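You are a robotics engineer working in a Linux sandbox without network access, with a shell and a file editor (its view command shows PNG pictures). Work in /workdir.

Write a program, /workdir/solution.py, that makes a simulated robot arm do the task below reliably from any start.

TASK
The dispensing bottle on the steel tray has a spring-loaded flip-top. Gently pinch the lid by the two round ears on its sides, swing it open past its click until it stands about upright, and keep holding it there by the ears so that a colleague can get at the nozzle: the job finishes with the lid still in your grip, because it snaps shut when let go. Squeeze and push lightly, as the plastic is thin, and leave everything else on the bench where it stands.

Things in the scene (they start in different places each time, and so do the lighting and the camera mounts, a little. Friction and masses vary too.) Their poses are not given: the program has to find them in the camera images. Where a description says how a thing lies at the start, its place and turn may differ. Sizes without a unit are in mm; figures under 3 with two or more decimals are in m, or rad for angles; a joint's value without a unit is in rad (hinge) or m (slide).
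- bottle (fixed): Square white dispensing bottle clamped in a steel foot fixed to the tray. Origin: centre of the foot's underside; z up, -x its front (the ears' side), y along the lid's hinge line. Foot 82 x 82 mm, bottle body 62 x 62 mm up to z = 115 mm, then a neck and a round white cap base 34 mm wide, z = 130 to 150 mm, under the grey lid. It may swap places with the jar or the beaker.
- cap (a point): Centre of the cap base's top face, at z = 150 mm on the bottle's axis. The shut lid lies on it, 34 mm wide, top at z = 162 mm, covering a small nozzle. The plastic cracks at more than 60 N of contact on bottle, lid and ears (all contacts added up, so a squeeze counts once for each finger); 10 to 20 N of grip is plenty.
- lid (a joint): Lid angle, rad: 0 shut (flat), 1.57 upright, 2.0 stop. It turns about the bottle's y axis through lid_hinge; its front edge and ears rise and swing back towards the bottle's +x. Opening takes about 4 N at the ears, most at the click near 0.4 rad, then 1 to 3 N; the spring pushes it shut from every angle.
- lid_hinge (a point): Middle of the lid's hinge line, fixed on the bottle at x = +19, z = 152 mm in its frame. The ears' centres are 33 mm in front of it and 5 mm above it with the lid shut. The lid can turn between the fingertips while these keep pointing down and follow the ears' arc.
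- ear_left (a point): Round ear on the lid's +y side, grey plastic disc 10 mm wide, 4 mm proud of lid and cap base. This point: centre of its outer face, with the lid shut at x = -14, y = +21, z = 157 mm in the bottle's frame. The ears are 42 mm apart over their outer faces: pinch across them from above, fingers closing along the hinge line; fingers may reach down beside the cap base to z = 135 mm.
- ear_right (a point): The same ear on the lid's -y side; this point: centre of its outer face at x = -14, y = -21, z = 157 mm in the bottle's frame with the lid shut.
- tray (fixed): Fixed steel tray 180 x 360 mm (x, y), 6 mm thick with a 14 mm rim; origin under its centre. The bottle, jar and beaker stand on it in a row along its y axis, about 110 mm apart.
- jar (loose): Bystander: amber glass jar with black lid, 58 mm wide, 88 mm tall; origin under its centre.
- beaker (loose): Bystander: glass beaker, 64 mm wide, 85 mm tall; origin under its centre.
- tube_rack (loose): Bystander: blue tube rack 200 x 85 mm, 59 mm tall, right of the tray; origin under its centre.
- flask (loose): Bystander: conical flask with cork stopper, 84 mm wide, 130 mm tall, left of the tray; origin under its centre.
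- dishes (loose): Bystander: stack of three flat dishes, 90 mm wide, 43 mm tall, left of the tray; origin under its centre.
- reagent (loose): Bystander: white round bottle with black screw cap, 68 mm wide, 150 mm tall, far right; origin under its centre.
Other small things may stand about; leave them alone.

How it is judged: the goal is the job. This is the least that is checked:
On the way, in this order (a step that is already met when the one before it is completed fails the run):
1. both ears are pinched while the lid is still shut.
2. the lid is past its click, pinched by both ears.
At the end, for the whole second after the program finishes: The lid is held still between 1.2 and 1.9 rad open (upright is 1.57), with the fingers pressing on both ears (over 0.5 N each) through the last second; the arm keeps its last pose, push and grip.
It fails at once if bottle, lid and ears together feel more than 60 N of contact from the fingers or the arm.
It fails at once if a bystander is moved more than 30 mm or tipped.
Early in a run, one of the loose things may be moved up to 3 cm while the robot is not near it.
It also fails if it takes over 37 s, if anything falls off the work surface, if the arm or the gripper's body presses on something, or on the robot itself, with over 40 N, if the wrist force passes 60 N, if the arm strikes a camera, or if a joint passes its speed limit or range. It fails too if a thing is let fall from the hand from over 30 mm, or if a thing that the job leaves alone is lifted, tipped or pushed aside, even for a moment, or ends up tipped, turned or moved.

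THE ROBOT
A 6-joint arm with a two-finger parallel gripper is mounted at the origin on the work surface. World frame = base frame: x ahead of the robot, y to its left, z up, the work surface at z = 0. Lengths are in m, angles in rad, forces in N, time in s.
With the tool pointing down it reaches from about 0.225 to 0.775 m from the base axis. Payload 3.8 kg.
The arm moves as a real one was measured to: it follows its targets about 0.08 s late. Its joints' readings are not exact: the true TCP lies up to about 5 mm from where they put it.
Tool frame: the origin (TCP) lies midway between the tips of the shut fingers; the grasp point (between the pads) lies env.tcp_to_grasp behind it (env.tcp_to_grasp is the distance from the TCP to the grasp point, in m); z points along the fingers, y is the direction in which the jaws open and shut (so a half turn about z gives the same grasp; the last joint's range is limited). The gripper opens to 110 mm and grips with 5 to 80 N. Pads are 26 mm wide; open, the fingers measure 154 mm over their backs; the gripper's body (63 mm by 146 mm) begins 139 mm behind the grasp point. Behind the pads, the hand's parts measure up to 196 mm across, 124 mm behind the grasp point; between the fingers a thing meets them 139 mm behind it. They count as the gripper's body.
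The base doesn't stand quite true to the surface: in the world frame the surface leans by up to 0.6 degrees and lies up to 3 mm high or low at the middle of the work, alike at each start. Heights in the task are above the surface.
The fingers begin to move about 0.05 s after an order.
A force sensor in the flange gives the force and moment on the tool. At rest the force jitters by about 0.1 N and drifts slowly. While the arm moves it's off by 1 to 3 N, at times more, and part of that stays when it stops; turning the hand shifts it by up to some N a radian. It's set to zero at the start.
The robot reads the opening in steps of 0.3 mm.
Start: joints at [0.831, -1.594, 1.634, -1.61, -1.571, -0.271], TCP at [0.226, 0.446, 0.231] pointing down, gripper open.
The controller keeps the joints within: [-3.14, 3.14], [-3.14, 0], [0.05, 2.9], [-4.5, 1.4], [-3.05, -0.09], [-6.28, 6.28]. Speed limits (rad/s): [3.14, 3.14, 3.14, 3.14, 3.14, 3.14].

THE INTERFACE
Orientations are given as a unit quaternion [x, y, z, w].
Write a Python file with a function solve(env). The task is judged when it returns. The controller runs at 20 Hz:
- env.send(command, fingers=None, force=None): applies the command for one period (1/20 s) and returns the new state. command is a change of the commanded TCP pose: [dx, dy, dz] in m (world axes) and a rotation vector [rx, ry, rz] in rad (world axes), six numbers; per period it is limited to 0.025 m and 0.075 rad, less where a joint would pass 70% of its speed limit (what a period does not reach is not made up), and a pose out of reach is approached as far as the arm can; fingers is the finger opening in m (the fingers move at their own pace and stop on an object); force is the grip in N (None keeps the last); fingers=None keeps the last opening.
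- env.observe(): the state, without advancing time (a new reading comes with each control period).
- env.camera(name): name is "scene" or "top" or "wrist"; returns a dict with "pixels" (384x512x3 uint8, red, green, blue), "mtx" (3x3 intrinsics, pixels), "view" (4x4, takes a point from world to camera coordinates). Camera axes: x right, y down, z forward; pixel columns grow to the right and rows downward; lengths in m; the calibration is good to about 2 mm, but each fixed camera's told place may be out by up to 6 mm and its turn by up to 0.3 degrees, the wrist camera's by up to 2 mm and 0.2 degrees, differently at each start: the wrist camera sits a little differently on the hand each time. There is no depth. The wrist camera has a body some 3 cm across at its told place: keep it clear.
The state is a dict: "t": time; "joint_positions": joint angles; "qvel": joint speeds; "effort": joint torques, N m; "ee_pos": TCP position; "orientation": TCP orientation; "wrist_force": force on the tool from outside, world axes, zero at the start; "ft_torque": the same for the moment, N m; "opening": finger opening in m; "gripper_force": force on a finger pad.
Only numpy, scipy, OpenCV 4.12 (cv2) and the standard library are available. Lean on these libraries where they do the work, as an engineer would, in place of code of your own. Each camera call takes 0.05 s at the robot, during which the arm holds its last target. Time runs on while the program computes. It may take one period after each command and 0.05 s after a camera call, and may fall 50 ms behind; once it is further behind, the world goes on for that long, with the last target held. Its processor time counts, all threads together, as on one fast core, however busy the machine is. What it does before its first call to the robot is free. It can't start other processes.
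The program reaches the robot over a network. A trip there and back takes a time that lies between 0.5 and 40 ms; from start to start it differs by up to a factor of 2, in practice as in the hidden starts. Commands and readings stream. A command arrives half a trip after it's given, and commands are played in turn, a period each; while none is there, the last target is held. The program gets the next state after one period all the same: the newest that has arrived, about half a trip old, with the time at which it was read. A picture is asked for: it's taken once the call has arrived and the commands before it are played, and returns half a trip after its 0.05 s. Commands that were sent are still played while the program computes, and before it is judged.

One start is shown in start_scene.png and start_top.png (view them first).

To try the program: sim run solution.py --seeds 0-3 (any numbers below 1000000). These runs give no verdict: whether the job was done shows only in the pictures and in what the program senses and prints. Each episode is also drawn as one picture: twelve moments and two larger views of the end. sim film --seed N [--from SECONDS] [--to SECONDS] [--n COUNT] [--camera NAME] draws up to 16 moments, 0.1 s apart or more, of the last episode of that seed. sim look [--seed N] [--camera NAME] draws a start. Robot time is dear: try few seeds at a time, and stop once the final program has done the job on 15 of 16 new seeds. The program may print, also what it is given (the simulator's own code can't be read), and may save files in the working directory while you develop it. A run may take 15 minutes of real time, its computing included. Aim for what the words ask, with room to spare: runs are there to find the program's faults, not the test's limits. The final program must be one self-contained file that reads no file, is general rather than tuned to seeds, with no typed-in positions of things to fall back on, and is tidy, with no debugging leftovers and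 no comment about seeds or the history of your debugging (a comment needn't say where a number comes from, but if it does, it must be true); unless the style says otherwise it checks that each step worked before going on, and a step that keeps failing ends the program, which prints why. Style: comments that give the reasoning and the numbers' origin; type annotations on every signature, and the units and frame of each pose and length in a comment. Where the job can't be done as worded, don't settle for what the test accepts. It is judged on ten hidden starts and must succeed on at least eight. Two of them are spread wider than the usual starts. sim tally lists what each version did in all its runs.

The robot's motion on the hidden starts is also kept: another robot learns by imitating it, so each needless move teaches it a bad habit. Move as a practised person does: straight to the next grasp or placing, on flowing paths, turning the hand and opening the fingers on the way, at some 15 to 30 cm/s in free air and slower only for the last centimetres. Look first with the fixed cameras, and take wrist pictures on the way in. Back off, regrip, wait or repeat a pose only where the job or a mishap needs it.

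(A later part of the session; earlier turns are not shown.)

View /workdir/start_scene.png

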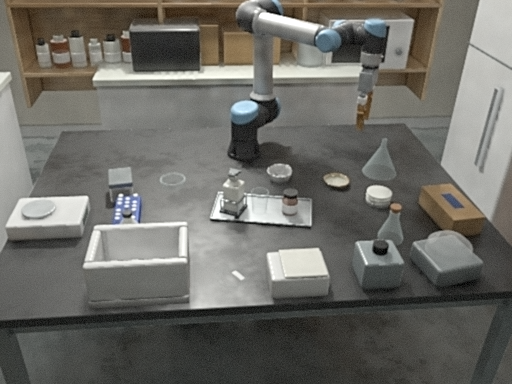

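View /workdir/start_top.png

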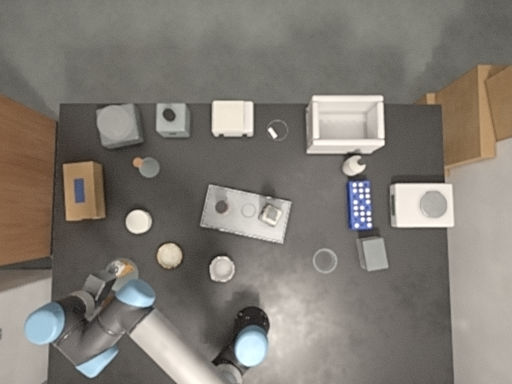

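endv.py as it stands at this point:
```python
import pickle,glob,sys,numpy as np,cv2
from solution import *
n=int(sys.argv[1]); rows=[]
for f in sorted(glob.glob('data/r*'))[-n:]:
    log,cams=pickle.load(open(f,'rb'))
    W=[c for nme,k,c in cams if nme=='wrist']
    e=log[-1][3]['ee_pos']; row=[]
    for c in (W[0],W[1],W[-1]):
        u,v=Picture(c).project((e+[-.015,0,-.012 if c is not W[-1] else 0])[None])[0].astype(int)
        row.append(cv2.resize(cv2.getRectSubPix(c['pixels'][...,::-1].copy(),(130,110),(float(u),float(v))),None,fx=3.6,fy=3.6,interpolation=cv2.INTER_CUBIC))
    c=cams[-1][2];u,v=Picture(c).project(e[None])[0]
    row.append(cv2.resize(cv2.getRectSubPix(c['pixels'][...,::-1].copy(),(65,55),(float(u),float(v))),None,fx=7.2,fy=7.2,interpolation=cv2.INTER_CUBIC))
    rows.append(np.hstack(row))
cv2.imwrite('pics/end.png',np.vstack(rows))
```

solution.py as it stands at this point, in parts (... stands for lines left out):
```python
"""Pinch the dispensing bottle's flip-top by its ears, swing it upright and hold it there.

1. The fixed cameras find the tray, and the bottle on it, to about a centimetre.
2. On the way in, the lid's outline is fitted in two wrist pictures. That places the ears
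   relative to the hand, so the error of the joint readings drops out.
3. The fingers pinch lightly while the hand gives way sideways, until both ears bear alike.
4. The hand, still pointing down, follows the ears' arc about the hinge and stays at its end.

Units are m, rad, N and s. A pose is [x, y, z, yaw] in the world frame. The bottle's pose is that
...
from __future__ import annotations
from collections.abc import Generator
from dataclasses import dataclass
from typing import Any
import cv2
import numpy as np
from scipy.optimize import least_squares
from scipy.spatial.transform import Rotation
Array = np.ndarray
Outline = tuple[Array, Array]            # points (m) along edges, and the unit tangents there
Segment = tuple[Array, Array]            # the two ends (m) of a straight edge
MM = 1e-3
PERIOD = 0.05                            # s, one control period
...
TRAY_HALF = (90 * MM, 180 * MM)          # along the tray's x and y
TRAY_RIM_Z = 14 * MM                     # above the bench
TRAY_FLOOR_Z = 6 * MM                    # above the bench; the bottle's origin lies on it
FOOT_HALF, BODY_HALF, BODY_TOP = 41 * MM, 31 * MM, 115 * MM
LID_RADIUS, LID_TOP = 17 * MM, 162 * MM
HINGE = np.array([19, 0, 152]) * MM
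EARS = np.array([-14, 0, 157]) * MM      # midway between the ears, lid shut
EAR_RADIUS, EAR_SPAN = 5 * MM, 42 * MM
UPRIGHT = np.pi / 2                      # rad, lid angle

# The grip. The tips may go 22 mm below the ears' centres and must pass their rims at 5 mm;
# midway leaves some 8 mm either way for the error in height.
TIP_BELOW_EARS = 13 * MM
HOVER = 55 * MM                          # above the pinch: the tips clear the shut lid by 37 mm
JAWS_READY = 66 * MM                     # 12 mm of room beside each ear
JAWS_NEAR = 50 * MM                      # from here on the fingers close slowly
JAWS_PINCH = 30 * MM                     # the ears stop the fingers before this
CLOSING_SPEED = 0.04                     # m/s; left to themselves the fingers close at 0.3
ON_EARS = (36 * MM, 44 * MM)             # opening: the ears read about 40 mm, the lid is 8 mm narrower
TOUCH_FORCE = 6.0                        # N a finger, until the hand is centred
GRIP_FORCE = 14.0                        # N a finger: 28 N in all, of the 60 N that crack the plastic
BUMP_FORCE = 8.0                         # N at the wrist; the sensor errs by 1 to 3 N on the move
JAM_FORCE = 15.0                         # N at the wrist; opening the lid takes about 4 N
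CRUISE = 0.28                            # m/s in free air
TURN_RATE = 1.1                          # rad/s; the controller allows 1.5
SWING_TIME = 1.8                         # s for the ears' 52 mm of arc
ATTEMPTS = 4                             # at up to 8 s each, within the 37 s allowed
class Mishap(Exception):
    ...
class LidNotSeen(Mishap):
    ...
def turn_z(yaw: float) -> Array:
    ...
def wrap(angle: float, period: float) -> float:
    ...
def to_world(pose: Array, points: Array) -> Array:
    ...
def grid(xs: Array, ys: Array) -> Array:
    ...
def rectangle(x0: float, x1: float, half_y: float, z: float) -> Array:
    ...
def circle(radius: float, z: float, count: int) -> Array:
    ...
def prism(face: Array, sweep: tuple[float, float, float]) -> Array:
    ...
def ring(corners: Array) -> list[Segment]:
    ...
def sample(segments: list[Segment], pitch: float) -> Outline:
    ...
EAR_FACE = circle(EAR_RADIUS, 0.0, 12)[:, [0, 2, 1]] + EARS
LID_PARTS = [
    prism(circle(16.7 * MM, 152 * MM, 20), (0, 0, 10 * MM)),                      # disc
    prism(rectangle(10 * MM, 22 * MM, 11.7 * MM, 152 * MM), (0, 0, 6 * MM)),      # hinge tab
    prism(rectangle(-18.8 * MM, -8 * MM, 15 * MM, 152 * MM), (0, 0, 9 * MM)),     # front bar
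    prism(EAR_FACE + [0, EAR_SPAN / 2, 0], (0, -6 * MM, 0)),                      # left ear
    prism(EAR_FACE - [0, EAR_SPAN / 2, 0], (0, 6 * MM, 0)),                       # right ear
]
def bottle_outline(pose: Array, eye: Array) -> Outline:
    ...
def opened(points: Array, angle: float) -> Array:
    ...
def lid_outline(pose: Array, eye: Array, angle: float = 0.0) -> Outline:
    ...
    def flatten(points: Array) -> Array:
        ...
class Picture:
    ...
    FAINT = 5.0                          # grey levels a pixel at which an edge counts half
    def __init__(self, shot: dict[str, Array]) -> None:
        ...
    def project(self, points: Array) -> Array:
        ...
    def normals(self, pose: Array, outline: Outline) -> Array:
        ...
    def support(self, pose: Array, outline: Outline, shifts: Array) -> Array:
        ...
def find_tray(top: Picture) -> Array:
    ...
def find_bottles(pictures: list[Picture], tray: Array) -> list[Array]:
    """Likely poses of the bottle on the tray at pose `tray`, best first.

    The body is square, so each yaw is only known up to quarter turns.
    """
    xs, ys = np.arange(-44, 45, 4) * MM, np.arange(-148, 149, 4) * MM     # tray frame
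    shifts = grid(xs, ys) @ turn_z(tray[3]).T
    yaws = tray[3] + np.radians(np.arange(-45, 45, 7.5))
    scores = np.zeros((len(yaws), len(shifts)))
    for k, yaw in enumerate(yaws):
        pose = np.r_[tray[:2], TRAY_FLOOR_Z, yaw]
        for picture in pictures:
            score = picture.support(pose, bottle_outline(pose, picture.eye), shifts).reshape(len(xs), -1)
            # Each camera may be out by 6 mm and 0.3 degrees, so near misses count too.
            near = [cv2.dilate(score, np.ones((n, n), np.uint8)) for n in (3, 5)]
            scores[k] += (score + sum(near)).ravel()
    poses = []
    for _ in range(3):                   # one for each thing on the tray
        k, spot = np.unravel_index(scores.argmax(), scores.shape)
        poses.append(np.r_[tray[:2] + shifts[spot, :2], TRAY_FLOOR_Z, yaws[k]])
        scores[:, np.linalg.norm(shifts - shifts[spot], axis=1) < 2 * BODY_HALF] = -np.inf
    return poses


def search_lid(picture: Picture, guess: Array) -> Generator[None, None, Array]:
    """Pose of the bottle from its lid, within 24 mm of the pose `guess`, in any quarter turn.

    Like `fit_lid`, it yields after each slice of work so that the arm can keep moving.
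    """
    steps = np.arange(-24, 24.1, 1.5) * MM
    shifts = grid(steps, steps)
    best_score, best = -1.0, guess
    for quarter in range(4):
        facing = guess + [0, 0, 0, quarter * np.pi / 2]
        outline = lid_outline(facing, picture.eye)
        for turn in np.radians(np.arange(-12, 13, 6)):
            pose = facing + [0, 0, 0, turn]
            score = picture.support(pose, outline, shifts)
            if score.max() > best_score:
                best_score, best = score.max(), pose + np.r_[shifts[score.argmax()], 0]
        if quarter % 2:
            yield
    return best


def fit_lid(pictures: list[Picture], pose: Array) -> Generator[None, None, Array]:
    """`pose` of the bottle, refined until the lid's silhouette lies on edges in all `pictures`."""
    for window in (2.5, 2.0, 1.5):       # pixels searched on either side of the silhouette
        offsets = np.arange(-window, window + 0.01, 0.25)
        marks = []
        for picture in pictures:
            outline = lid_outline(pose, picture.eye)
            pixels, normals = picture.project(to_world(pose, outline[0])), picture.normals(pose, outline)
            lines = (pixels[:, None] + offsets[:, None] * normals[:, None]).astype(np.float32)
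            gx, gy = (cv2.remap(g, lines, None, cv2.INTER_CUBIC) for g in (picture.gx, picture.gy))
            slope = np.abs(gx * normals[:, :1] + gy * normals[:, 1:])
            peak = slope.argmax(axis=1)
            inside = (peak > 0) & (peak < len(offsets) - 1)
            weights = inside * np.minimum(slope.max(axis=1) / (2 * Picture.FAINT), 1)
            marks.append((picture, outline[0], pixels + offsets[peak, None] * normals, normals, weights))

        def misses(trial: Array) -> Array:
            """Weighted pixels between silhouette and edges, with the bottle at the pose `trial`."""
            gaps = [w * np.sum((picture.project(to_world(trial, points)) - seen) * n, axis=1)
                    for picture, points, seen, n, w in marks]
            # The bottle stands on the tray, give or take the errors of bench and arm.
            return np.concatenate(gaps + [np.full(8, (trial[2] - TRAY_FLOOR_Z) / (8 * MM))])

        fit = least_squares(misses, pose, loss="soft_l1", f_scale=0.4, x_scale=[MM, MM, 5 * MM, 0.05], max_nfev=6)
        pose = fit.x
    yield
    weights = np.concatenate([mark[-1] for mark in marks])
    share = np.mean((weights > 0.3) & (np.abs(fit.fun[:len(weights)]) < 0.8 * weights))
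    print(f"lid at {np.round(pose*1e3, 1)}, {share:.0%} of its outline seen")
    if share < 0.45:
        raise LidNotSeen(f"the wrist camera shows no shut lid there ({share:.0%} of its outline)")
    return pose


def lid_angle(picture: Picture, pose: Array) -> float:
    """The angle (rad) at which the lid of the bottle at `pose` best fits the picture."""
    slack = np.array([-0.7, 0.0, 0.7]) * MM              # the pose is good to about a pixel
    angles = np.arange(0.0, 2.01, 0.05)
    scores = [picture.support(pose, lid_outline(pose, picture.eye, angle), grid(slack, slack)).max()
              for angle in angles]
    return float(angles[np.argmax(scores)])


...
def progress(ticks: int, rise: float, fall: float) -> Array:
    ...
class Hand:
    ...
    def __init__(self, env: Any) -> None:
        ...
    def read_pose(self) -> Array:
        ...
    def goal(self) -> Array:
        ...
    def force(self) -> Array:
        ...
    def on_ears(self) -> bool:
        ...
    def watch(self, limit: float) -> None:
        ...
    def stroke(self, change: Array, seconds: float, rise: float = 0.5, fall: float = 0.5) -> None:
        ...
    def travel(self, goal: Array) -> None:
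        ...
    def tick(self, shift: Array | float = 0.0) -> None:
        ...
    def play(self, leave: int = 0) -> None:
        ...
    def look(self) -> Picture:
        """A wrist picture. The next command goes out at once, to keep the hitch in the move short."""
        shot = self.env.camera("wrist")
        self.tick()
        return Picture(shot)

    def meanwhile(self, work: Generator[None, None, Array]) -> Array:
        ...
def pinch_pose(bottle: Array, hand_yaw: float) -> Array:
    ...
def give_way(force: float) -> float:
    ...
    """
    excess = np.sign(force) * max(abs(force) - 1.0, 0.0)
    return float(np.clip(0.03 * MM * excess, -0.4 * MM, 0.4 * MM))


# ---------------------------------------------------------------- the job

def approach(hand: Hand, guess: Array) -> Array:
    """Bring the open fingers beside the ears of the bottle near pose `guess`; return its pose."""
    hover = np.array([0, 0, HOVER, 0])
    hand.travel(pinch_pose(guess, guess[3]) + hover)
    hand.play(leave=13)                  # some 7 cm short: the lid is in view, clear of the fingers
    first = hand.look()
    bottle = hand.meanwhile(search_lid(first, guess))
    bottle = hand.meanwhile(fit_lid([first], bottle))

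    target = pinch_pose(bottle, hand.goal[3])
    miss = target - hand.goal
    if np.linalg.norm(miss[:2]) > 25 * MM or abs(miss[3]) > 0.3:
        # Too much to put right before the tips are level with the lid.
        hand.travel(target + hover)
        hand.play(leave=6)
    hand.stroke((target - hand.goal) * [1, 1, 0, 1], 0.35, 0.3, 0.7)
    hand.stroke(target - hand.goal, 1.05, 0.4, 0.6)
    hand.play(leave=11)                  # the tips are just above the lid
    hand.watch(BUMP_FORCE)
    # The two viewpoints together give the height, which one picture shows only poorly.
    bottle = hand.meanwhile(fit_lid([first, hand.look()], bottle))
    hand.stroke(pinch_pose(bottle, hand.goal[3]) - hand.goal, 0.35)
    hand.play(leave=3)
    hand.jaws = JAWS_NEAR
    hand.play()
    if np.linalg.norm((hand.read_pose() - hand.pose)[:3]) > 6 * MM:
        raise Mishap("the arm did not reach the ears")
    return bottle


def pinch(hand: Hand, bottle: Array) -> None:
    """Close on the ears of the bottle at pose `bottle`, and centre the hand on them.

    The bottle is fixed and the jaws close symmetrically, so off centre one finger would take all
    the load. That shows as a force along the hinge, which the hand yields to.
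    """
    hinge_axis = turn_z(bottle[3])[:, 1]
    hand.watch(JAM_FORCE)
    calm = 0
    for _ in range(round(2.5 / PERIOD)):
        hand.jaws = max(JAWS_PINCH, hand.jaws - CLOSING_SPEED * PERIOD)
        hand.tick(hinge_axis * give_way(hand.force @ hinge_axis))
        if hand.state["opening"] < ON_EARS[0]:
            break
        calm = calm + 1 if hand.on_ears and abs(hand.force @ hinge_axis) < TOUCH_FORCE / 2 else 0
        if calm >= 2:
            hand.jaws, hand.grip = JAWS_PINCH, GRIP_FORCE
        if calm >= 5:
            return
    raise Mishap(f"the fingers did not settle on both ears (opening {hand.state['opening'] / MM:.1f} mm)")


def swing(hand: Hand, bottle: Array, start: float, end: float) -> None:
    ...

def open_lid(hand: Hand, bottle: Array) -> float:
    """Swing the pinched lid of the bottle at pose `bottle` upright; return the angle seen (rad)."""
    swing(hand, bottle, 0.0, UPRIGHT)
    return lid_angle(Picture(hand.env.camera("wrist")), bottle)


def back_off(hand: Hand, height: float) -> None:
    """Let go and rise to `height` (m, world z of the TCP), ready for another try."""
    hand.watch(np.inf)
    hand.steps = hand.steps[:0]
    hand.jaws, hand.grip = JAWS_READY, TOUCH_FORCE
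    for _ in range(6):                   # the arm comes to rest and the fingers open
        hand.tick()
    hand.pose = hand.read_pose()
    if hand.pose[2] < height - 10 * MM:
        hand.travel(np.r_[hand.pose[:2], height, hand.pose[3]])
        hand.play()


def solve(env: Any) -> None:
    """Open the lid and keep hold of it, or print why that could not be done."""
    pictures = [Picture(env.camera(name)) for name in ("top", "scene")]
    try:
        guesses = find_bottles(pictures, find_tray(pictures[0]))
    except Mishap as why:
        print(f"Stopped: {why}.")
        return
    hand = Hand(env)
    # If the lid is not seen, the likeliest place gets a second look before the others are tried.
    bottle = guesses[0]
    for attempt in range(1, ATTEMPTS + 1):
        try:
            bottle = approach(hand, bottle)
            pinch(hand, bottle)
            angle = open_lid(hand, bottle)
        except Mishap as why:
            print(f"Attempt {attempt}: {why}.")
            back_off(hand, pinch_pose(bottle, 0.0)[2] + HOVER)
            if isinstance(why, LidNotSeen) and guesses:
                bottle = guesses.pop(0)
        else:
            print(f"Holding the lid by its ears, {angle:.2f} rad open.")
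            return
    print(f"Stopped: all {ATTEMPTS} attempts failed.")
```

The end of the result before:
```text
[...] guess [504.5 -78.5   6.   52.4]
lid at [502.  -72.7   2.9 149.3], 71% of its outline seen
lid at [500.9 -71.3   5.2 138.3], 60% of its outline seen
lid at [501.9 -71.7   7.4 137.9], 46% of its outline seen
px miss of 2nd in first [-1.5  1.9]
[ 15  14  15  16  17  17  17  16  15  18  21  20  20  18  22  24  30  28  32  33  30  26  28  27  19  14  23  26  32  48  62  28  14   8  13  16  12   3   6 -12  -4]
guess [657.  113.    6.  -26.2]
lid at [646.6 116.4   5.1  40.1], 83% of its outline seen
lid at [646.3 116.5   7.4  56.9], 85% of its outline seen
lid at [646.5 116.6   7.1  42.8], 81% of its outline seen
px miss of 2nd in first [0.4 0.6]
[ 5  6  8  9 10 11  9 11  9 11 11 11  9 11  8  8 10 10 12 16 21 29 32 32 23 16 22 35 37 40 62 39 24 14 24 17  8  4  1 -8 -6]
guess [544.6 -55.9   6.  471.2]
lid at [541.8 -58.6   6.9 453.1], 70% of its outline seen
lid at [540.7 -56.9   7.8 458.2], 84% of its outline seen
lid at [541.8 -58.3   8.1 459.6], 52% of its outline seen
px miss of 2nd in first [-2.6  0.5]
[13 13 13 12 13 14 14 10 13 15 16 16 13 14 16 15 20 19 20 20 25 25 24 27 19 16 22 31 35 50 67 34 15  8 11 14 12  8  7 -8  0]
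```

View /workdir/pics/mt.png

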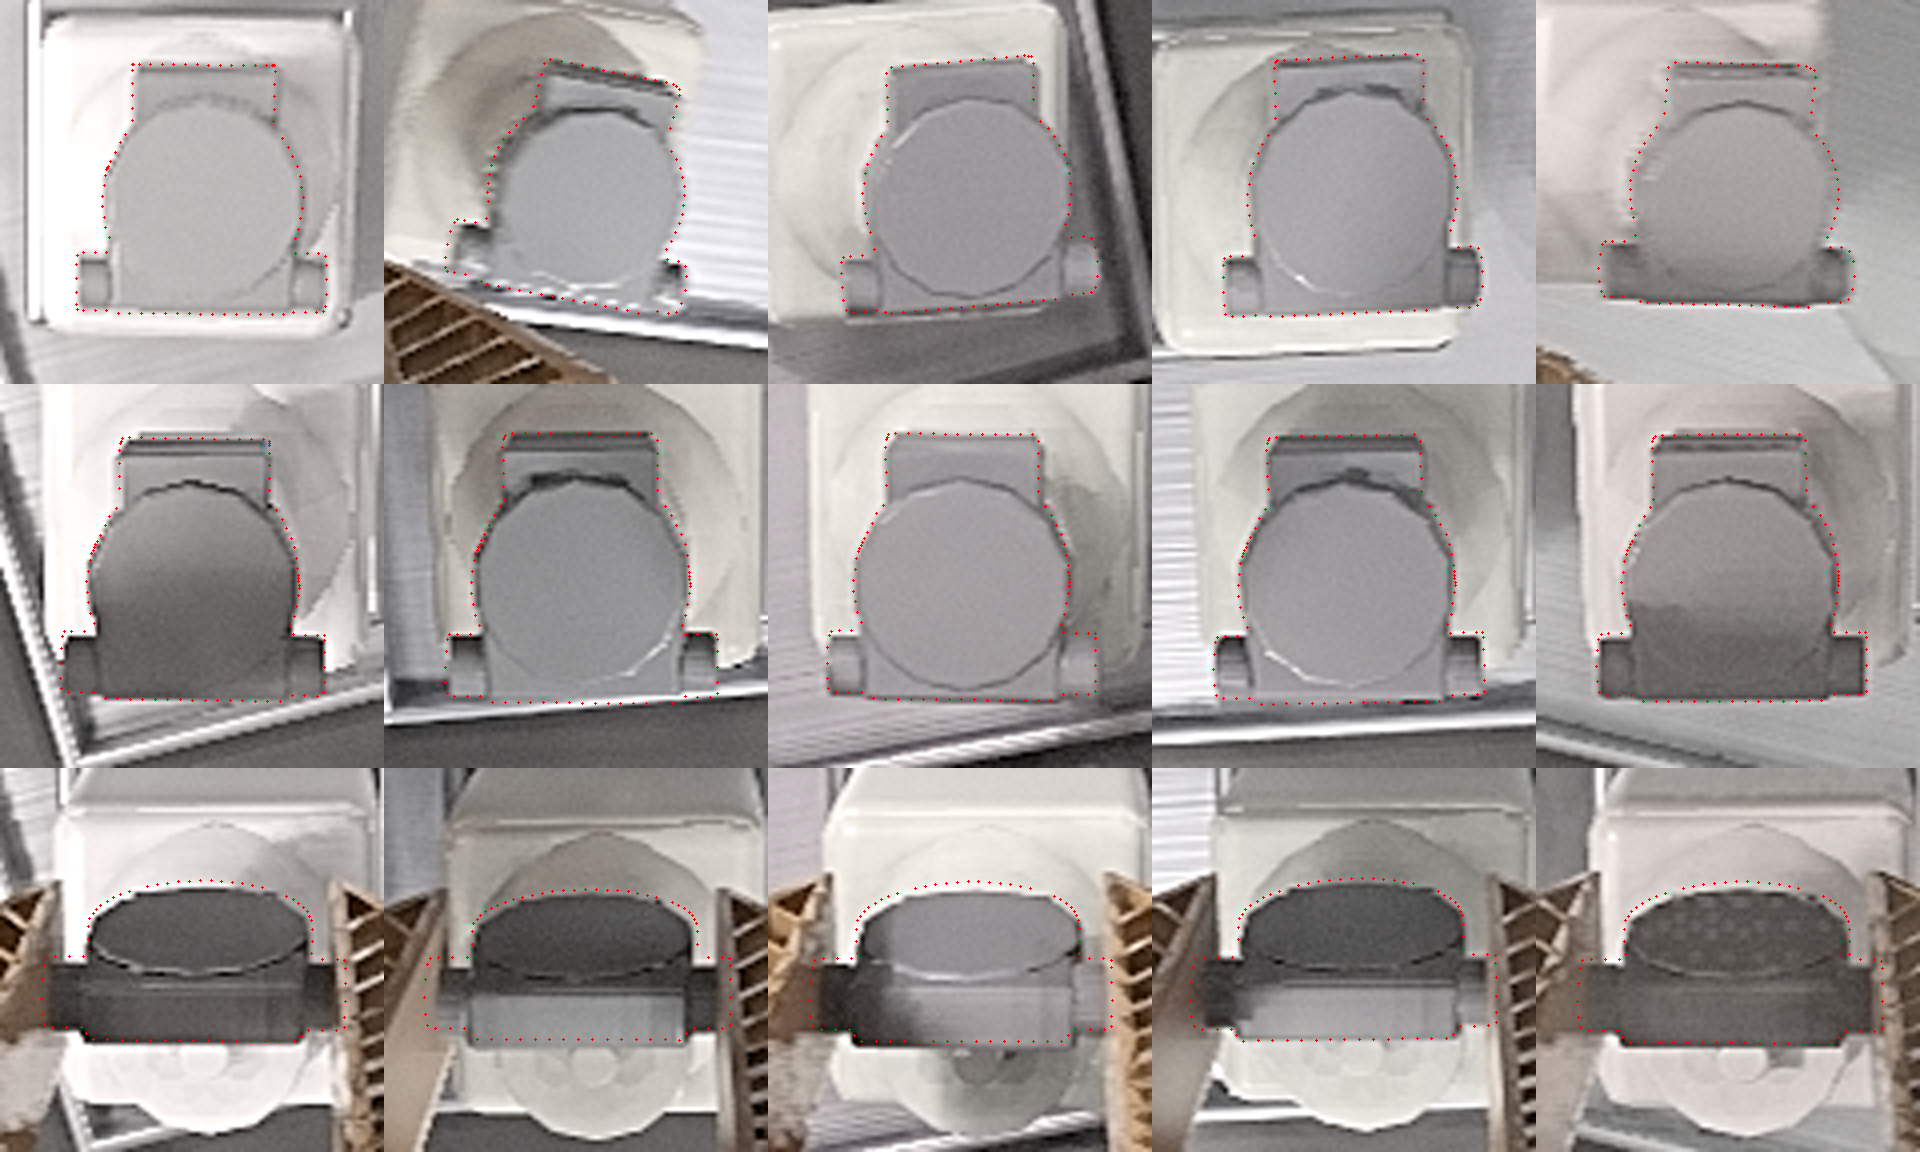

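```bash
cd /workdir; python3 - <<'E'
s=open('solution.py').read()
def rep(a,b):
    global s
    assert s.count(a)==1,a
    s=s.replace(a,b)
def between(a,b,new):
    global s
    i=s.index(a); j=s.index(b,i); s=s[:i]+new+s[j:]
between('def search_lid','def lid_angle','''def search_lid(picture: Picture, guess: Array, reach: float, quarters: int) -> Generator[None, None, Array]:
    """Rough pose of the bottle from its lid, within `reach` (m) of the pose `guess`.

    Tries `quarters` quarter turns, and yields after each so that the arm can keep moving.
    """
    steps = np.arange(-reach, reach + MM, 1.5 * MM)      # finer than an edge is wide
    shifts = grid(steps, steps)
    best_score, best = -1.0, guess
    for quarter in range(quarters):
        facing = guess + [0, 0, 0, quarter * np.pi / 2]
        outline = lid_outline(facing, picture.eye)
        for turn in np.radians(np.arange(-12, 13, 6)):
            pose = facing + [0, 0, 0, turn]
            score = picture.support(pose, outline, shifts)
            if score.max() > best_score:
                best_score, best = score.max(), pose + np.r_[shifts[score.argmax()], 0]
        yield
    return best


def fit_lid(picture: Picture, pose: Array) -> Array:
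    """The bottle's `pose`, refined until the shut lid's silhouette lies on the picture's edges."""
    for window in (2.5, 2.0, 1.5):       # pixels searched on either side of the silhouette
        outline = lid_outline(pose, picture.eye)
        pixels, normals = picture.project(to_world(pose, outline[0])), picture.normals(pose, outline)
        offsets = np.arange(-window, window + 0.01, 0.25)
        lines = (pixels[:, None] + offsets[:, None] * normals[:, None]).astype(np.float32)
        gx, gy = (cv2.remap(g, lines, None, cv2.INTER_CUBIC) for g in (picture.gx, picture.gy))
        slope = np.abs(gx * normals[:, :1] + gy * normals[:, 1:])
        peak = slope.argmax(axis=1)
        edges = pixels + offsets[peak, None] * normals
        # Faint edges count less, and a slope that peaks outside the window not at all.
        weights = np.minimum(slope.max(axis=1) / (2 * Picture.FAINT), 1) * (peak > 0) * (peak < len(offsets) - 1)

        def gaps(trial: Array) -> Array:
            """Pixels from the edges to the silhouette, with the bottle at the pose `trial`."""
            return np.sum((picture.project(to_world(trial, outline[0])) - edges) * normals, axis=1)

        def misfit(trial: Array) -> Array:
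            """The gaps at pose `trial`, and how far that is from standing on the tray."""
            # Only the lid's apparent size shows its height, so the known height gets eight points'
            # say, with 8 mm (the errors of bench and arm together) worth a pixel.
            return np.r_[weights * gaps(trial), np.full(8, (trial[2] - TRAY_FLOOR_Z) / (8 * MM))]

        pose = least_squares(misfit, pose, loss="soft_l1", f_scale=0.4,
                             x_scale=[MM, MM, 5 * MM, 0.05], max_nfev=6).x
    share = np.mean((weights > 0.3) & (np.abs(gaps(pose)) < 0.8))
    if share < 0.45:
        raise LidNotSeen(f"the wrist camera shows no shut lid there ({share:.0%} of its outline)")
    return pose


''')
between('def approach','    target = pinch_pose(bottle, hand.goal[3])','''def locate(hand: Hand, guess: Array, reach: float, quarters: int) -> Array:
    """Pose of the bottle from a wrist picture taken on the move; arguments as in `search_lid`."""
    picture = hand.look()
    return fit_lid(picture, hand.meanwhile(search_lid(picture, guess, reach, quarters)))


def approach(hand: Hand, guess: Array) -> Array:
    """Bring the open fingers beside the ears of the bottle near pose `guess`; return its pose."""
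    hover = np.array([0, 0, HOVER, 0])
    hand.travel(pinch_pose(guess, guess[3]) + hover)
    hand.play(leave=13)                  # some 7 cm short, in time to bend the path
    try:
        bottle = locate(hand, guess, FIXED_CAMERA_ERROR, quarters=4)
    except LidNotSeen:
        # From the side a finger may hide the lid; from straight above it cannot.
        hand.play(leave=2)
        bottle = locate(hand, guess, FIXED_CAMERA_ERROR, quarters=4)

''')
rep('''    # The two viewpoints together give the height, which one picture shows only poorly.
    bottle = hand.meanwhile(fit_lid([first, hand.look()], bottle))
''','''    # A picture taken at speed is out by a millimetre or two, so this slower, closer one decides.
    bottle = locate(hand, bottle, 6 * MM, quarters=1)
''')
between('    swing(hand, bottle, 0.0, UPRIGHT)','def back_off','''    angle = 0.0
    for _ in range(2):                   # a second, short swing only if the ears slid on the pads
        swing(hand, bottle, angle, UPRIGHT + CREEP)
        angle = lid_angle(Picture(hand.env.camera("wrist")), bottle)
        if abs(angle - UPRIGHT) < UPRIGHT_TOLERANCE:
            return angle
        if abs(angle - UPRIGHT) > 0.55:  # more than the ears can slide (18 mm) and stay on the pads
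            break
    raise Mishap(f"the wrist camera shows the lid {angle:.2f} rad open, not upright")


''')
rep('''UPRIGHT = np.pi / 2                      # rad, lid angle
''','''UPRIGHT = np.pi / 2                      # rad, lid angle
UPRIGHT_TOLERANCE = 0.2                  # rad; well inside the 1.2 to 1.9 asked for
CREEP = 0.05                             # rad; the lid was seen to trail the hand by about this
FIXED_CAMERA_ERROR = 30 * MM             # allowed for; up to 18 mm was seen against the wrist camera
''')
rep('to about a centimetre.','to a centimetre or two.')
rep('''    # If the lid is not seen, the likeliest place gets a second look before the others are tried.
    bottle = guesses[0]
''','''    # If the lid is not seen, the likeliest place gets another try before the others have theirs.
    bottle = guesses[0]
''')
open('solution.py','w').write(s)
E
cat > t4.py <<'E'
import pickle,glob,sys,numpy as np,cv2,types,time
src=open('solution.py').read().replace("    if share < 0.45:","    return pose,round(float(share),2)\n    if 0:")
m=types.ModuleType('sol'); sys.modules['sol']=m; exec(src,m.__dict__); globals().update({k:v for k,v in m.__dict__.items() if k[0]!='_'})
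np.set_printoptions(precision=1,suppress=True,linewidth=220)
def run(g):
    try:
        while True: next(g)
    except StopIteration as e: return e.value
def loc(p,g,r,q): return fit_lid(p,run(search_lid(p,g,r,q)))
for f in sorted(glob.glob('data/r*'))[-int(sys.argv[1]):]:
    log,cams=pickle.load(open(f,'rb'))
    P=[Picture(c) for n,k,c in cams]
    G=find_bottles(P[:2],find_tray(P[0])); g=G[0]
    t=time.process_time(); a,sa=loc(P[2],g,.03,4); t=time.process_time()-t; b,sb=loc(P[3],a,.006,1)
    wrongq=[loc(P[2],g+[0,0,0,k*np.pi/2],.03,1)[1] for k in(1,2,3)]
    wrong=[loc(P[k],h,.03,4)[1] for h in G[1:]+[g+[0,.11,0,0],g-[0,.11,0,0]] for k in (2,3)]
    print((g-b)*1e3,(a-b)*1e3,b[2]*1e3//.1/10,sa,sb,'quad',wrongq,'other',wrong,round(t,3))
    if cams[-3][1]>100:
        u,v=P[-2].project(to_world(b,opened(EARS,1.55)[None]))[0].astype(int)
        A,B=(p.grey[v-22:v+16,u-24:u+24].copy() for p in P[-3:-1])
        print('   drift px',cv2.findTransformECC(A,B,np.eye(2,3,dtype=np.float32),cv2.MOTION_TRANSLATION)[1][:,2]*100,'/100')
E
python3 t4.py 5
cat > t5.py <<'E'
import pickle,glob,sys,types,numpy as np
src=open('solution.py').read().replace("        poses.append(np.r_[tray[:2] + shifts[spot, :2], TRAY_FLOOR_Z, yaws[k]])","        poses.append(round(float(scores.max()),2))")
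m=types.ModuleType('sol'); sys.modules['sol']=m; exec(src,m.__dict__)
for f in sorted(glob.glob('data/g*')):
    d=pickle.load(open(f,'rb')); P=[m.Picture(d[n]) for n in('top','scene')]; print(m.find_bottles(P,m.find_tray(P[0])),end=' ')
E
python3 t5.py
```

```text
[13.6 -3.4  0.8  8.8] [ 0.8 -0.5 -1.5 11.6] 5.2 0.73 0.79 quad [0.36, 0.44, 0.45] other [0.0, 0.0, 0.35, 0.46, 0.13, 0.41, 0.36, 0.35] 0.097
[ 16.7  -7.6  -3.2 -34.9] [-0.1 -1.9 -4.4 -5. ] 9.1 0.7 0.73 quad [0.37, 0.57, 0.3] other [0.0, 0.0, 0.0, 0.0, 0.37, 0.26, 0.27, 0.37] 0.098
[  3.6  -7.1  -0.6 -93.2] [ 1.1 -1.4 -3.7  3.8] 6.6 0.71 0.72 quad [0.5, 0.4, 0.4] other [0.3, 0.34, 0.36, 0.23, 0.2, 0.46, 0.11, 0.26] 0.081
   drift px [0.1 0.1] /100
[ 10.8  -3.5  -1.1 -81.7] [  0.4  -0.1  -2.1 -15.4] 7.1 0.83 0.88 quad [0.38, 0.41, 0.25] other [0.38, 0.35, 0.2, 0.18, 0.33, 0.46, 0.31, 0.29] 0.081
   drift px [ 2.1 -0.9] /100
[ 3.9  0.9 -1.7  4.4] [  1.1  -1.7  -0.8 -13.7] 7.7 0.7 0.88 quad [0.45, 0.39, 0.38] other [0.3, 0.43, 0.2, 0.39, 0.24, 0.5, 0.3, 0.26] 0.094
   drift px [-3.2 -2.7] /100
[2.69, 1.66, 1.44] [2.05, 1.41, 1.07] [2.69, 1.55, 1.53] [3.38, 1.64, 1.16] [3.16, 1.53, 1.12] [3.25, 1.62, 1.22] [2.0, 1.32, 1.21] [3.46, 1.36, 1.07] [3.17, 1.15, 1.05] [2.86, 1.35, 1.26] [3.15, 1.66, 1.24] [2.6, 1.46, 1.26] [2.95, 1.41, 1.4] [2.96, 1.47, 1.37]
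```

```bash
cd /workdir; python3 - <<'E'
s=open('solution.py').read()
s=s.replace("    if share < 0.45:\n","    if share < 0.55:                     # in practice pictures: the lid 0.7 or more, other things up to 0.5\n")
open('solution.py','w').write(s)
d=open('dev.py').read()
open('faultA.py','w').write(d+'''
_f=m.find_bottles
def fb(p,t):
    g=_f(p,t); return [g[1],g[0]+[0,0,0,np.pi/2],g[2]]
m.find_bottles=fb
''')
open('faultB.py','w').write(d+'''
_s=W.send; n=[0]
def send(s,c,fingers=None,force=None):
    if force==14: n[0]+=1
    return _s(s,c,0.06 if 20<n[0]<24 and force==14 and not n.__setitem__(0,n[0]+1) else fingers,force)
W.send=send
''')
E
sim run faultA.py --seeds 5; sim run faultB.py --seeds 6;  python3 endv.py 2
```

View /workdir/pics/end.png

```text
seed 5: ran (14.74 s, 0.05 s of it while the program computed)
  peaks (forces smoothed over 0.04 s; joint_speed as a share of its limit): {'wrist_N': 7.04, 'joint_speed': 0.34}
  printed:
    Attempt 1: the wrist camera shows no shut lid there (31% of its outline).
    Attempt 2: the wrist camera shows no shut lid there (43% of its outline).
    Holding the lid by its ears, 1.60 rad open.
seed 5 drawn, picture: /workdir/pics/film_21_5.png
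1 run
seed 6: ran (12.64 s, 0.09 s of it while the program computed)
  peaks (forces smoothed over 0.04 s; joint_speed as a share of its limit): {'wrist_N': 7.0, 'joint_speed': 0.21}
  printed:
    Attempt 1: the ears slipped from the fingers at 0.84 rad.
    Holding the lid by its ears, 1.55 rad open.
seed 6 drawn, picture: /workdir/pics/film_22_6.png
1 run
```

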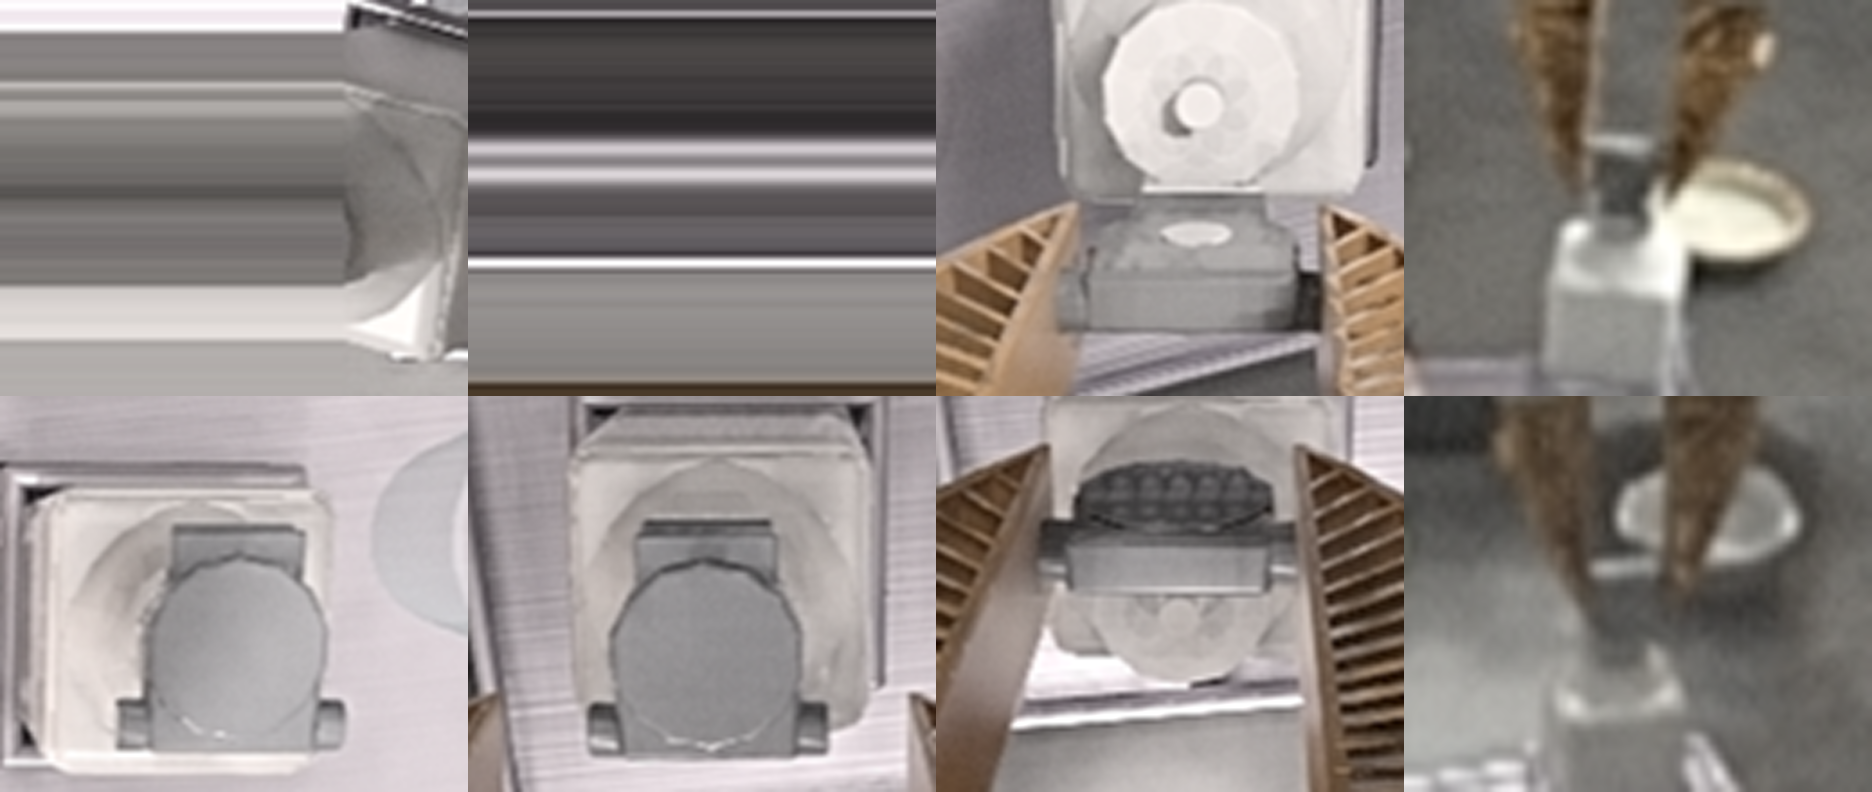

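```bash
cd /workdir; python3 - <<'E'
s=open('solution.py').read()
def rep(a,b):
    global s
    assert s.count(a)==1,a
    s=s.replace(a,b)
rep("    hand.travel(pinch_pose(guess, guess[3]) + hover)\n","    # Of the two turns that give the same grip, the one nearer yaw 0 is the shorter from the start.\n    hand.travel(pinch_pose(guess, 0.0) + hover)\n")
rep('''        return Picture(shot)

''','''        return Picture(shot)

''')
rep("    hand.stroke((target - hand.goal) * [1, 1, 0, 1], 0.35, 0.3, 0.7)\n","    # The correction and the descent overlap the end of the travel, which rounds the corner.\n    hand.stroke((target - hand.goal) * [1, 1, 0, 1], 0.35, 0.3, 0.7)\n")
rep('''    if np.linalg.norm((hand.read_pose() - hand.pose)[:3]) > 6 * MM:
''','''    # The arm trails by a millimetre here; much more means that the pose is out of its reach.
    if np.linalg.norm((hand.read_pose() - hand.pose)[:3]) > 6 * MM:
''')
rep("    calm = 0\n","    calm = 0                             # periods in a row with the load shared by both fingers\n")
rep("        if calm >= 5:\n","        if calm >= 5:                    # three periods more, for the firmer grip to build up\n")
rep("    hover = np.array([0, 0, HOVER, 0])\n","    hover = np.array([0, 0, HOVER, 0])   # change of pose from the pinch to above it\n")
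rep("# The grip. The tips","# The grip; lengths in m. The tips")
rep('''        """Take a''' if 0 else "bottle = guesses[0]\n","bottle = guesses[0]\n")
open('solution.py','w').write(s)
E
awk 'length>115' solution.py; sed -n '1,70p;300,520p' solution.py
```

```text
"""Pinch the dispensing bottle's flip-top by its ears, swing it upright and hold it there.

1. The fixed cameras find the tray, and the bottle on it, to a centimetre or two.
2. On the way in, the lid's outline is fitted in two wrist pictures. That places the ears
   relative to the hand, so the error of the joint readings drops out.
3. The fingers pinch lightly while the hand gives way sideways, until both ears bear alike.
4. The hand, still pointing down, follows the ears' arc about the hinge and stays at its end.

Units are m, rad, N and s. A pose is [x, y, z, yaw] in the world frame. The bottle's pose is that
of its own frame. The hand's pose is that of the TCP pointing down; at yaw 0 the jaws close along
world y and the wrist camera is on the +x side.
"""
from __future__ import annotations

from collections.abc import Generator
from dataclasses import dataclass
from typing import Any

import cv2
import numpy as np
from scipy.optimize import least_squares
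from scipy.spatial.transform import Rotation

Array = np.ndarray
Outline = tuple[Array, Array]            # points (m) along edges, and the unit tangents there
Segment = tuple[Array, Array]            # the two ends (m) of a straight edge
MM = 1e-3
PERIOD = 0.05                            # s, one control period

# Sizes from the task sheet: m, bottle frame unless stated.
TRAY_HALF = (90 * MM, 180 * MM)          # along the tray's x and y
TRAY_RIM_Z = 14 * MM                     # above the bench
TRAY_FLOOR_Z = 6 * MM                    # above the bench; the bottle's origin lies on it
FOOT_HALF, BODY_HALF, BODY_TOP = 41 * MM, 31 * MM, 115 * MM
LID_RADIUS, LID_TOP = 17 * MM, 162 * MM
HINGE = np.array([19, 0, 152]) * MM
EARS = np.array([-14, 0, 157]) * MM      # midway between the ears, lid shut
EAR_RADIUS, EAR_SPAN = 5 * MM, 42 * MM
UPRIGHT = np.pi / 2                      # rad, lid angle
UPRIGHT_TOLERANCE = 0.2                  # rad; well inside the 1.2 to 1.9 asked for
CREEP = 0.05                             # rad; the lid was seen to trail the hand by about this
FIXED_CAMERA_ERROR = 30 * MM             # allowed for; up to 18 mm was seen against the wrist camera

# The grip; lengths in m. The tips may go 22 mm below the ears' centres and must pass their rims at 5 mm;
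# midway leaves some 8 mm either way for the error in height.
TIP_BELOW_EARS = 13 * MM
HOVER = 55 * MM                          # above the pinch: the tips clear the shut lid by 37 mm
JAWS_READY = 66 * MM                     # 12 mm of room beside each ear
JAWS_NEAR = 50 * MM                      # from here on the fingers close slowly
JAWS_PINCH = 30 * MM                     # the ears stop the fingers before this
CLOSING_SPEED = 0.04                     # m/s; left to themselves the fingers close at 0.3
ON_EARS = (36 * MM, 44 * MM)             # opening: the ears read about 40 mm, the lid is 8 mm narrower
TOUCH_FORCE = 6.0                        # N a finger, until the hand is centred
GRIP_FORCE = 14.0                        # N a finger: 28 N in all, of the 60 N that crack the plastic
BUMP_FORCE = 8.0                         # N at the wrist; the sensor errs by 1 to 3 N on the move
JAM_FORCE = 15.0                         # N at the wrist; opening the lid takes about 4 N

CRUISE = 0.28                            # m/s in free air
TURN_RATE = 1.1                          # rad/s; the controller allows 1.5
SWING_TIME = 1.8                         # s for the ears' 52 mm of arc
ATTEMPTS = 4                             # at up to 8 s each, within the 37 s allowed


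class Mishap(Exception):
    """A step did not work; the message says why."""


class LidNotSeen(Mishap):
    """The wrist camera does not show the lid where it was expected."""


def fit_lid(picture: Picture, pose: Array) -> Array:
    """The bottle's `pose`, refined until the shut lid's silhouette lies on the picture's edges."""
    for window in (2.5, 2.0, 1.5):       # pixels searched on either side of the silhouette
        outline = lid_outline(pose, picture.eye)
        pixels, normals = picture.project(to_world(pose, outline[0])), picture.normals(pose, outline)
        offsets = np.arange(-window, window + 0.01, 0.25)
        lines = (pixels[:, None] + offsets[:, None] * normals[:, None]).astype(np.float32)
        gx, gy = (cv2.remap(g, lines, None, cv2.INTER_CUBIC) for g in (picture.gx, picture.gy))
        slope = np.abs(gx * normals[:, :1] + gy * normals[:, 1:])
        peak = slope.argmax(axis=1)
        edges = pixels + offsets[peak, None] * normals
        # Faint edges count less, and a slope that peaks outside the window not at all.
        weights = np.minimum(slope.max(axis=1) / (2 * Picture.FAINT), 1) * (peak > 0) * (peak < len(offsets) - 1)

        def gaps(trial: Array) -> Array:
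            """Pixels from the edges to the silhouette, with the bottle at the pose `trial`."""
            return np.sum((picture.project(to_world(trial, outline[0])) - edges) * normals, axis=1)

        def misfit(trial: Array) -> Array:
            """The gaps at pose `trial`, and how far that is from standing on the tray."""
            # Only the lid's apparent size shows its height, so the known height gets eight points'
            # say, with 8 mm (the errors of bench and arm together) worth a pixel.
            return np.r_[weights * gaps(trial), np.full(8, (trial[2] - TRAY_FLOOR_Z) / (8 * MM))]

        pose = least_squares(misfit, pose, loss="soft_l1", f_scale=0.4,
                             x_scale=[MM, MM, 5 * MM, 0.05], max_nfev=6).x
    share = np.mean((weights > 0.3) & (np.abs(gaps(pose)) < 0.8))
    if share < 0.55:                     # in practice pictures: the lid 0.7 or more, other things up to 0.5
        raise LidNotSeen(f"the wrist camera shows no shut lid there ({share:.0%} of its outline)")
    return pose


def lid_angle(picture: Picture, pose: Array) -> float:
    """The angle (rad) at which the lid of the bottle at `pose` best fits the picture."""
    slack = np.array([-0.7, 0.0, 0.7]) * MM              # the pose is good to about a pixel
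    angles = np.arange(0.0, 2.01, 0.05)
    scores = [picture.support(pose, lid_outline(pose, picture.eye, angle), grid(slack, slack)).max()
              for angle in angles]
    return float(angles[np.argmax(scores)])


# ---------------------------------------------------------------- moving

def progress(ticks: int, rise: float, fall: float) -> Array:
    """Share of a move done in each of `ticks` periods.

    The speed swells smoothly over the first `rise` and dies away over the last `fall` of the time.
    """
    t = (np.arange(ticks) + 0.5) / ticks
    speed = np.sin(np.pi / 2 * np.minimum(1, np.minimum(t / rise, (1 - t) / fall)))**2
    return speed / speed.sum()


class Hand:
    """The hand, pointing down. Strokes add up, so one flows into the next without a stop."""

    def __init__(self, env: Any) -> None:
        self.env = env
        self.state = env.observe()
        self.pose = self.read_pose()     # the pose ordered so far
        self.steps = np.zeros((0, 4))    # changes of pose still to be sent, one a period
        self.jaws = JAWS_READY           # m, ordered opening
        self.grip = TOUCH_FORCE          # N a finger
        self.zero = np.zeros(3)          # N, world: the force reading when nothing is touched
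        self.limit = np.inf              # N; more force than this is a mishap

    def read_pose(self) -> Array:
        """The pose that the joints report. The tool's x axis points away from the camera."""
        x_axis = Rotation.from_quat(self.state["orientation"]).as_matrix()[:, 0]
        return np.r_[self.state["ee_pos"], np.arctan2(-x_axis[1], -x_axis[0])]

    @property
    def goal(self) -> Array:
        """The pose at which the planned strokes end."""
        return self.pose + self.steps.sum(axis=0)

    @property
    def force(self) -> Array:
        """Force on the tool (N, world) since the last call of `watch`."""
        return self.state["wrist_force"] - self.zero

    @property
    def on_ears(self) -> bool:
        """Whether the fingers press on something as wide as the ears."""
        return ON_EARS[0] < self.state["opening"] < ON_EARS[1] and self.state["gripper_force"] > self.grip / 4

    def watch(self, limit: float) -> None:
        """Zero the force, as every move leaves an offset in it, and allow `limit` (N) from now on."""
        self.zero, self.limit = self.state["wrist_force"].copy(), limit

    def stroke(self, change: Array, seconds: float, rise: float = 0.5, fall: float = 0.5) -> None:
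        """Add a smooth `change` of pose that starts now; `rise` and `fall` as in `progress`."""
        ticks = max(2, round(seconds / PERIOD))
        self.steps = np.pad(self.steps, ((0, max(0, ticks - len(self.steps))), (0, 0)))
        self.steps[:ticks] += np.outer(progress(ticks, rise, fall), change)

    def travel(self, goal: Array) -> None:
        """Add a straight stroke to the pose `goal`; the turn ends before the travel does."""
        change = goal - self.goal
        rise, fall = 0.4, 0.8            # s; the long fall leaves time to look and to correct
        # A ramp costs half its length. The turn takes 0.8 of the time, at 0.75 of its top rate.
        seconds = max(np.linalg.norm(change[:3]) / CRUISE + (rise + fall) / 2,
                      abs(change[3]) / TURN_RATE / (0.8 * 0.75))
        ramps = max(seconds, rise + fall)
        self.stroke(change * [1, 1, 1, 0], seconds, rise / ramps, fall / ramps)
        self.stroke(change * [0, 0, 0, 1], 0.8 * seconds, 0.25, 0.25)

    def tick(self, shift: Array | float = 0.0) -> None:
        """Play one period of the planned strokes, plus `shift` (m, world)."""
        step = self.steps[:1].sum(axis=0)
        self.steps = self.steps[1:]
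        step[:3] += shift
        self.pose = self.pose + step
        self.state = self.env.send(np.r_[step[:3], 0.0, 0.0, step[3]], fingers=self.jaws, force=self.grip)
        if np.linalg.norm(self.force) > self.limit:
            raise Mishap(f"the hand met {np.linalg.norm(self.force):.0f} N of resistance")

    def play(self, leave: int = 0) -> None:
        """Play the planned strokes up to their last `leave` periods."""
        while len(self.steps) > leave:
            self.tick()

    def look(self) -> Picture:
        """A wrist picture. The next command goes out at once, to keep the hitch in the move short."""
        shot = self.env.camera("wrist")
        self.tick()
        return Picture(shot)

    def meanwhile(self, work: Generator[None, None, Array]) -> Array:
        """Result of `work`, with a period of the planned strokes played after each slice of it."""
        try:
            while True:
                next(work)
                self.tick()
        except StopIteration as done:
            return done.value


def pinch_pose(bottle: Array, hand_yaw: float) -> Array:
    """Pose of the hand on the ears of the bottle at pose `bottle`, turned least from `hand_yaw`."""
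    tip = to_world(bottle, EARS - [0, 0, TIP_BELOW_EARS])
    return np.r_[tip, hand_yaw + wrap(bottle[3] - hand_yaw, np.pi)]


def give_way(force: float) -> float:
    """Step (m) to take this period along a `force` (N) that does no useful work.

    The first newton is left alone as sensor error. The gain is low as the arm answers 0.1 s late.
    """
    excess = np.sign(force) * max(abs(force) - 1.0, 0.0)
    return float(np.clip(0.03 * MM * excess, -0.4 * MM, 0.4 * MM))


# ---------------------------------------------------------------- the job

def locate(hand: Hand, guess: Array, reach: float, quarters: int) -> Array:
    """Pose of the bottle from a wrist picture taken on the move; arguments as in `search_lid`."""
    picture = hand.look()
    return fit_lid(picture, hand.meanwhile(search_lid(picture, guess, reach, quarters)))


def approach(hand: Hand, guess: Array) -> Array:
    """Bring the open fingers beside the ears of the bottle near pose `guess`; return its pose."""
    hover = np.array([0, 0, HOVER, 0])   # change of pose from the pinch to above it
    # Of the two turns that give the same grip, the one nearer yaw 0 is the shorter from the start.
    hand.travel(pinch_pose(guess, 0.0) + hover)
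    hand.play(leave=13)                  # some 7 cm short, in time to bend the path
    try:
        bottle = locate(hand, guess, FIXED_CAMERA_ERROR, quarters=4)
    except LidNotSeen:
        # From the side a finger may hide the lid; from straight above it cannot.
        hand.play(leave=2)
        bottle = locate(hand, guess, FIXED_CAMERA_ERROR, quarters=4)

    target = pinch_pose(bottle, hand.goal[3])
    miss = target - hand.goal
    if np.linalg.norm(miss[:2]) > 25 * MM or abs(miss[3]) > 0.3:
        # Too much to put right before the tips are level with the lid.
        hand.travel(target + hover)
        hand.play(leave=6)
    # The correction and the descent overlap the end of the travel, which rounds the corner.
    hand.stroke((target - hand.goal) * [1, 1, 0, 1], 0.35, 0.3, 0.7)
    hand.stroke(target - hand.goal, 1.05, 0.4, 0.6)
    hand.play(leave=11)                  # the tips are just above the lid
    hand.watch(BUMP_FORCE)
    # A picture taken at speed is out by a millimetre or two, so this slower, closer one decides.
    bottle = locate(hand, bottle, 6 * MM, quarters=1)
    hand.stroke(pinch_pose(bottle, hand.goal[3]) - hand.goal, 0.35)
    hand.play(leave=3)
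    hand.jaws = JAWS_NEAR
    hand.play()
    # The arm trails by a millimetre here; much more means that the pose is out of its reach.
    if np.linalg.norm((hand.read_pose() - hand.pose)[:3]) > 6 * MM:
        raise Mishap("the arm did not reach the ears")
    return bottle


def pinch(hand: Hand, bottle: Array) -> None:
    """Close on the ears of the bottle at pose `bottle`, and centre the hand on them.

    The bottle is fixed and the jaws close symmetrically, so off centre one finger would take all
    the load. That shows as a force along the hinge, which the hand yields to.
    """
    hinge_axis = turn_z(bottle[3])[:, 1]
    hand.watch(JAM_FORCE)
    calm = 0                             # periods in a row with the load shared by both fingers
    for _ in range(round(2.5 / PERIOD)):
        hand.jaws = max(JAWS_PINCH, hand.jaws - CLOSING_SPEED * PERIOD)
        hand.tick(hinge_axis * give_way(hand.force @ hinge_axis))
        if hand.state["opening"] < ON_EARS[0]:
            break
        calm = calm + 1 if hand.on_ears and abs(hand.force @ hinge_axis) < TOUCH_FORCE / 2 else 0
        if calm >= 2:
            hand.jaws, hand.grip = JAWS_PINCH, GRIP_FORCE
        if calm >= 5:                    # three periods more, for the firmer grip to build up
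            return
    raise Mishap(f"the fingers did not settle on both ears (opening {hand.state['opening'] / MM:.1f} mm)")


def swing(hand: Hand, bottle: Array, start: float, end: float) -> None:
```

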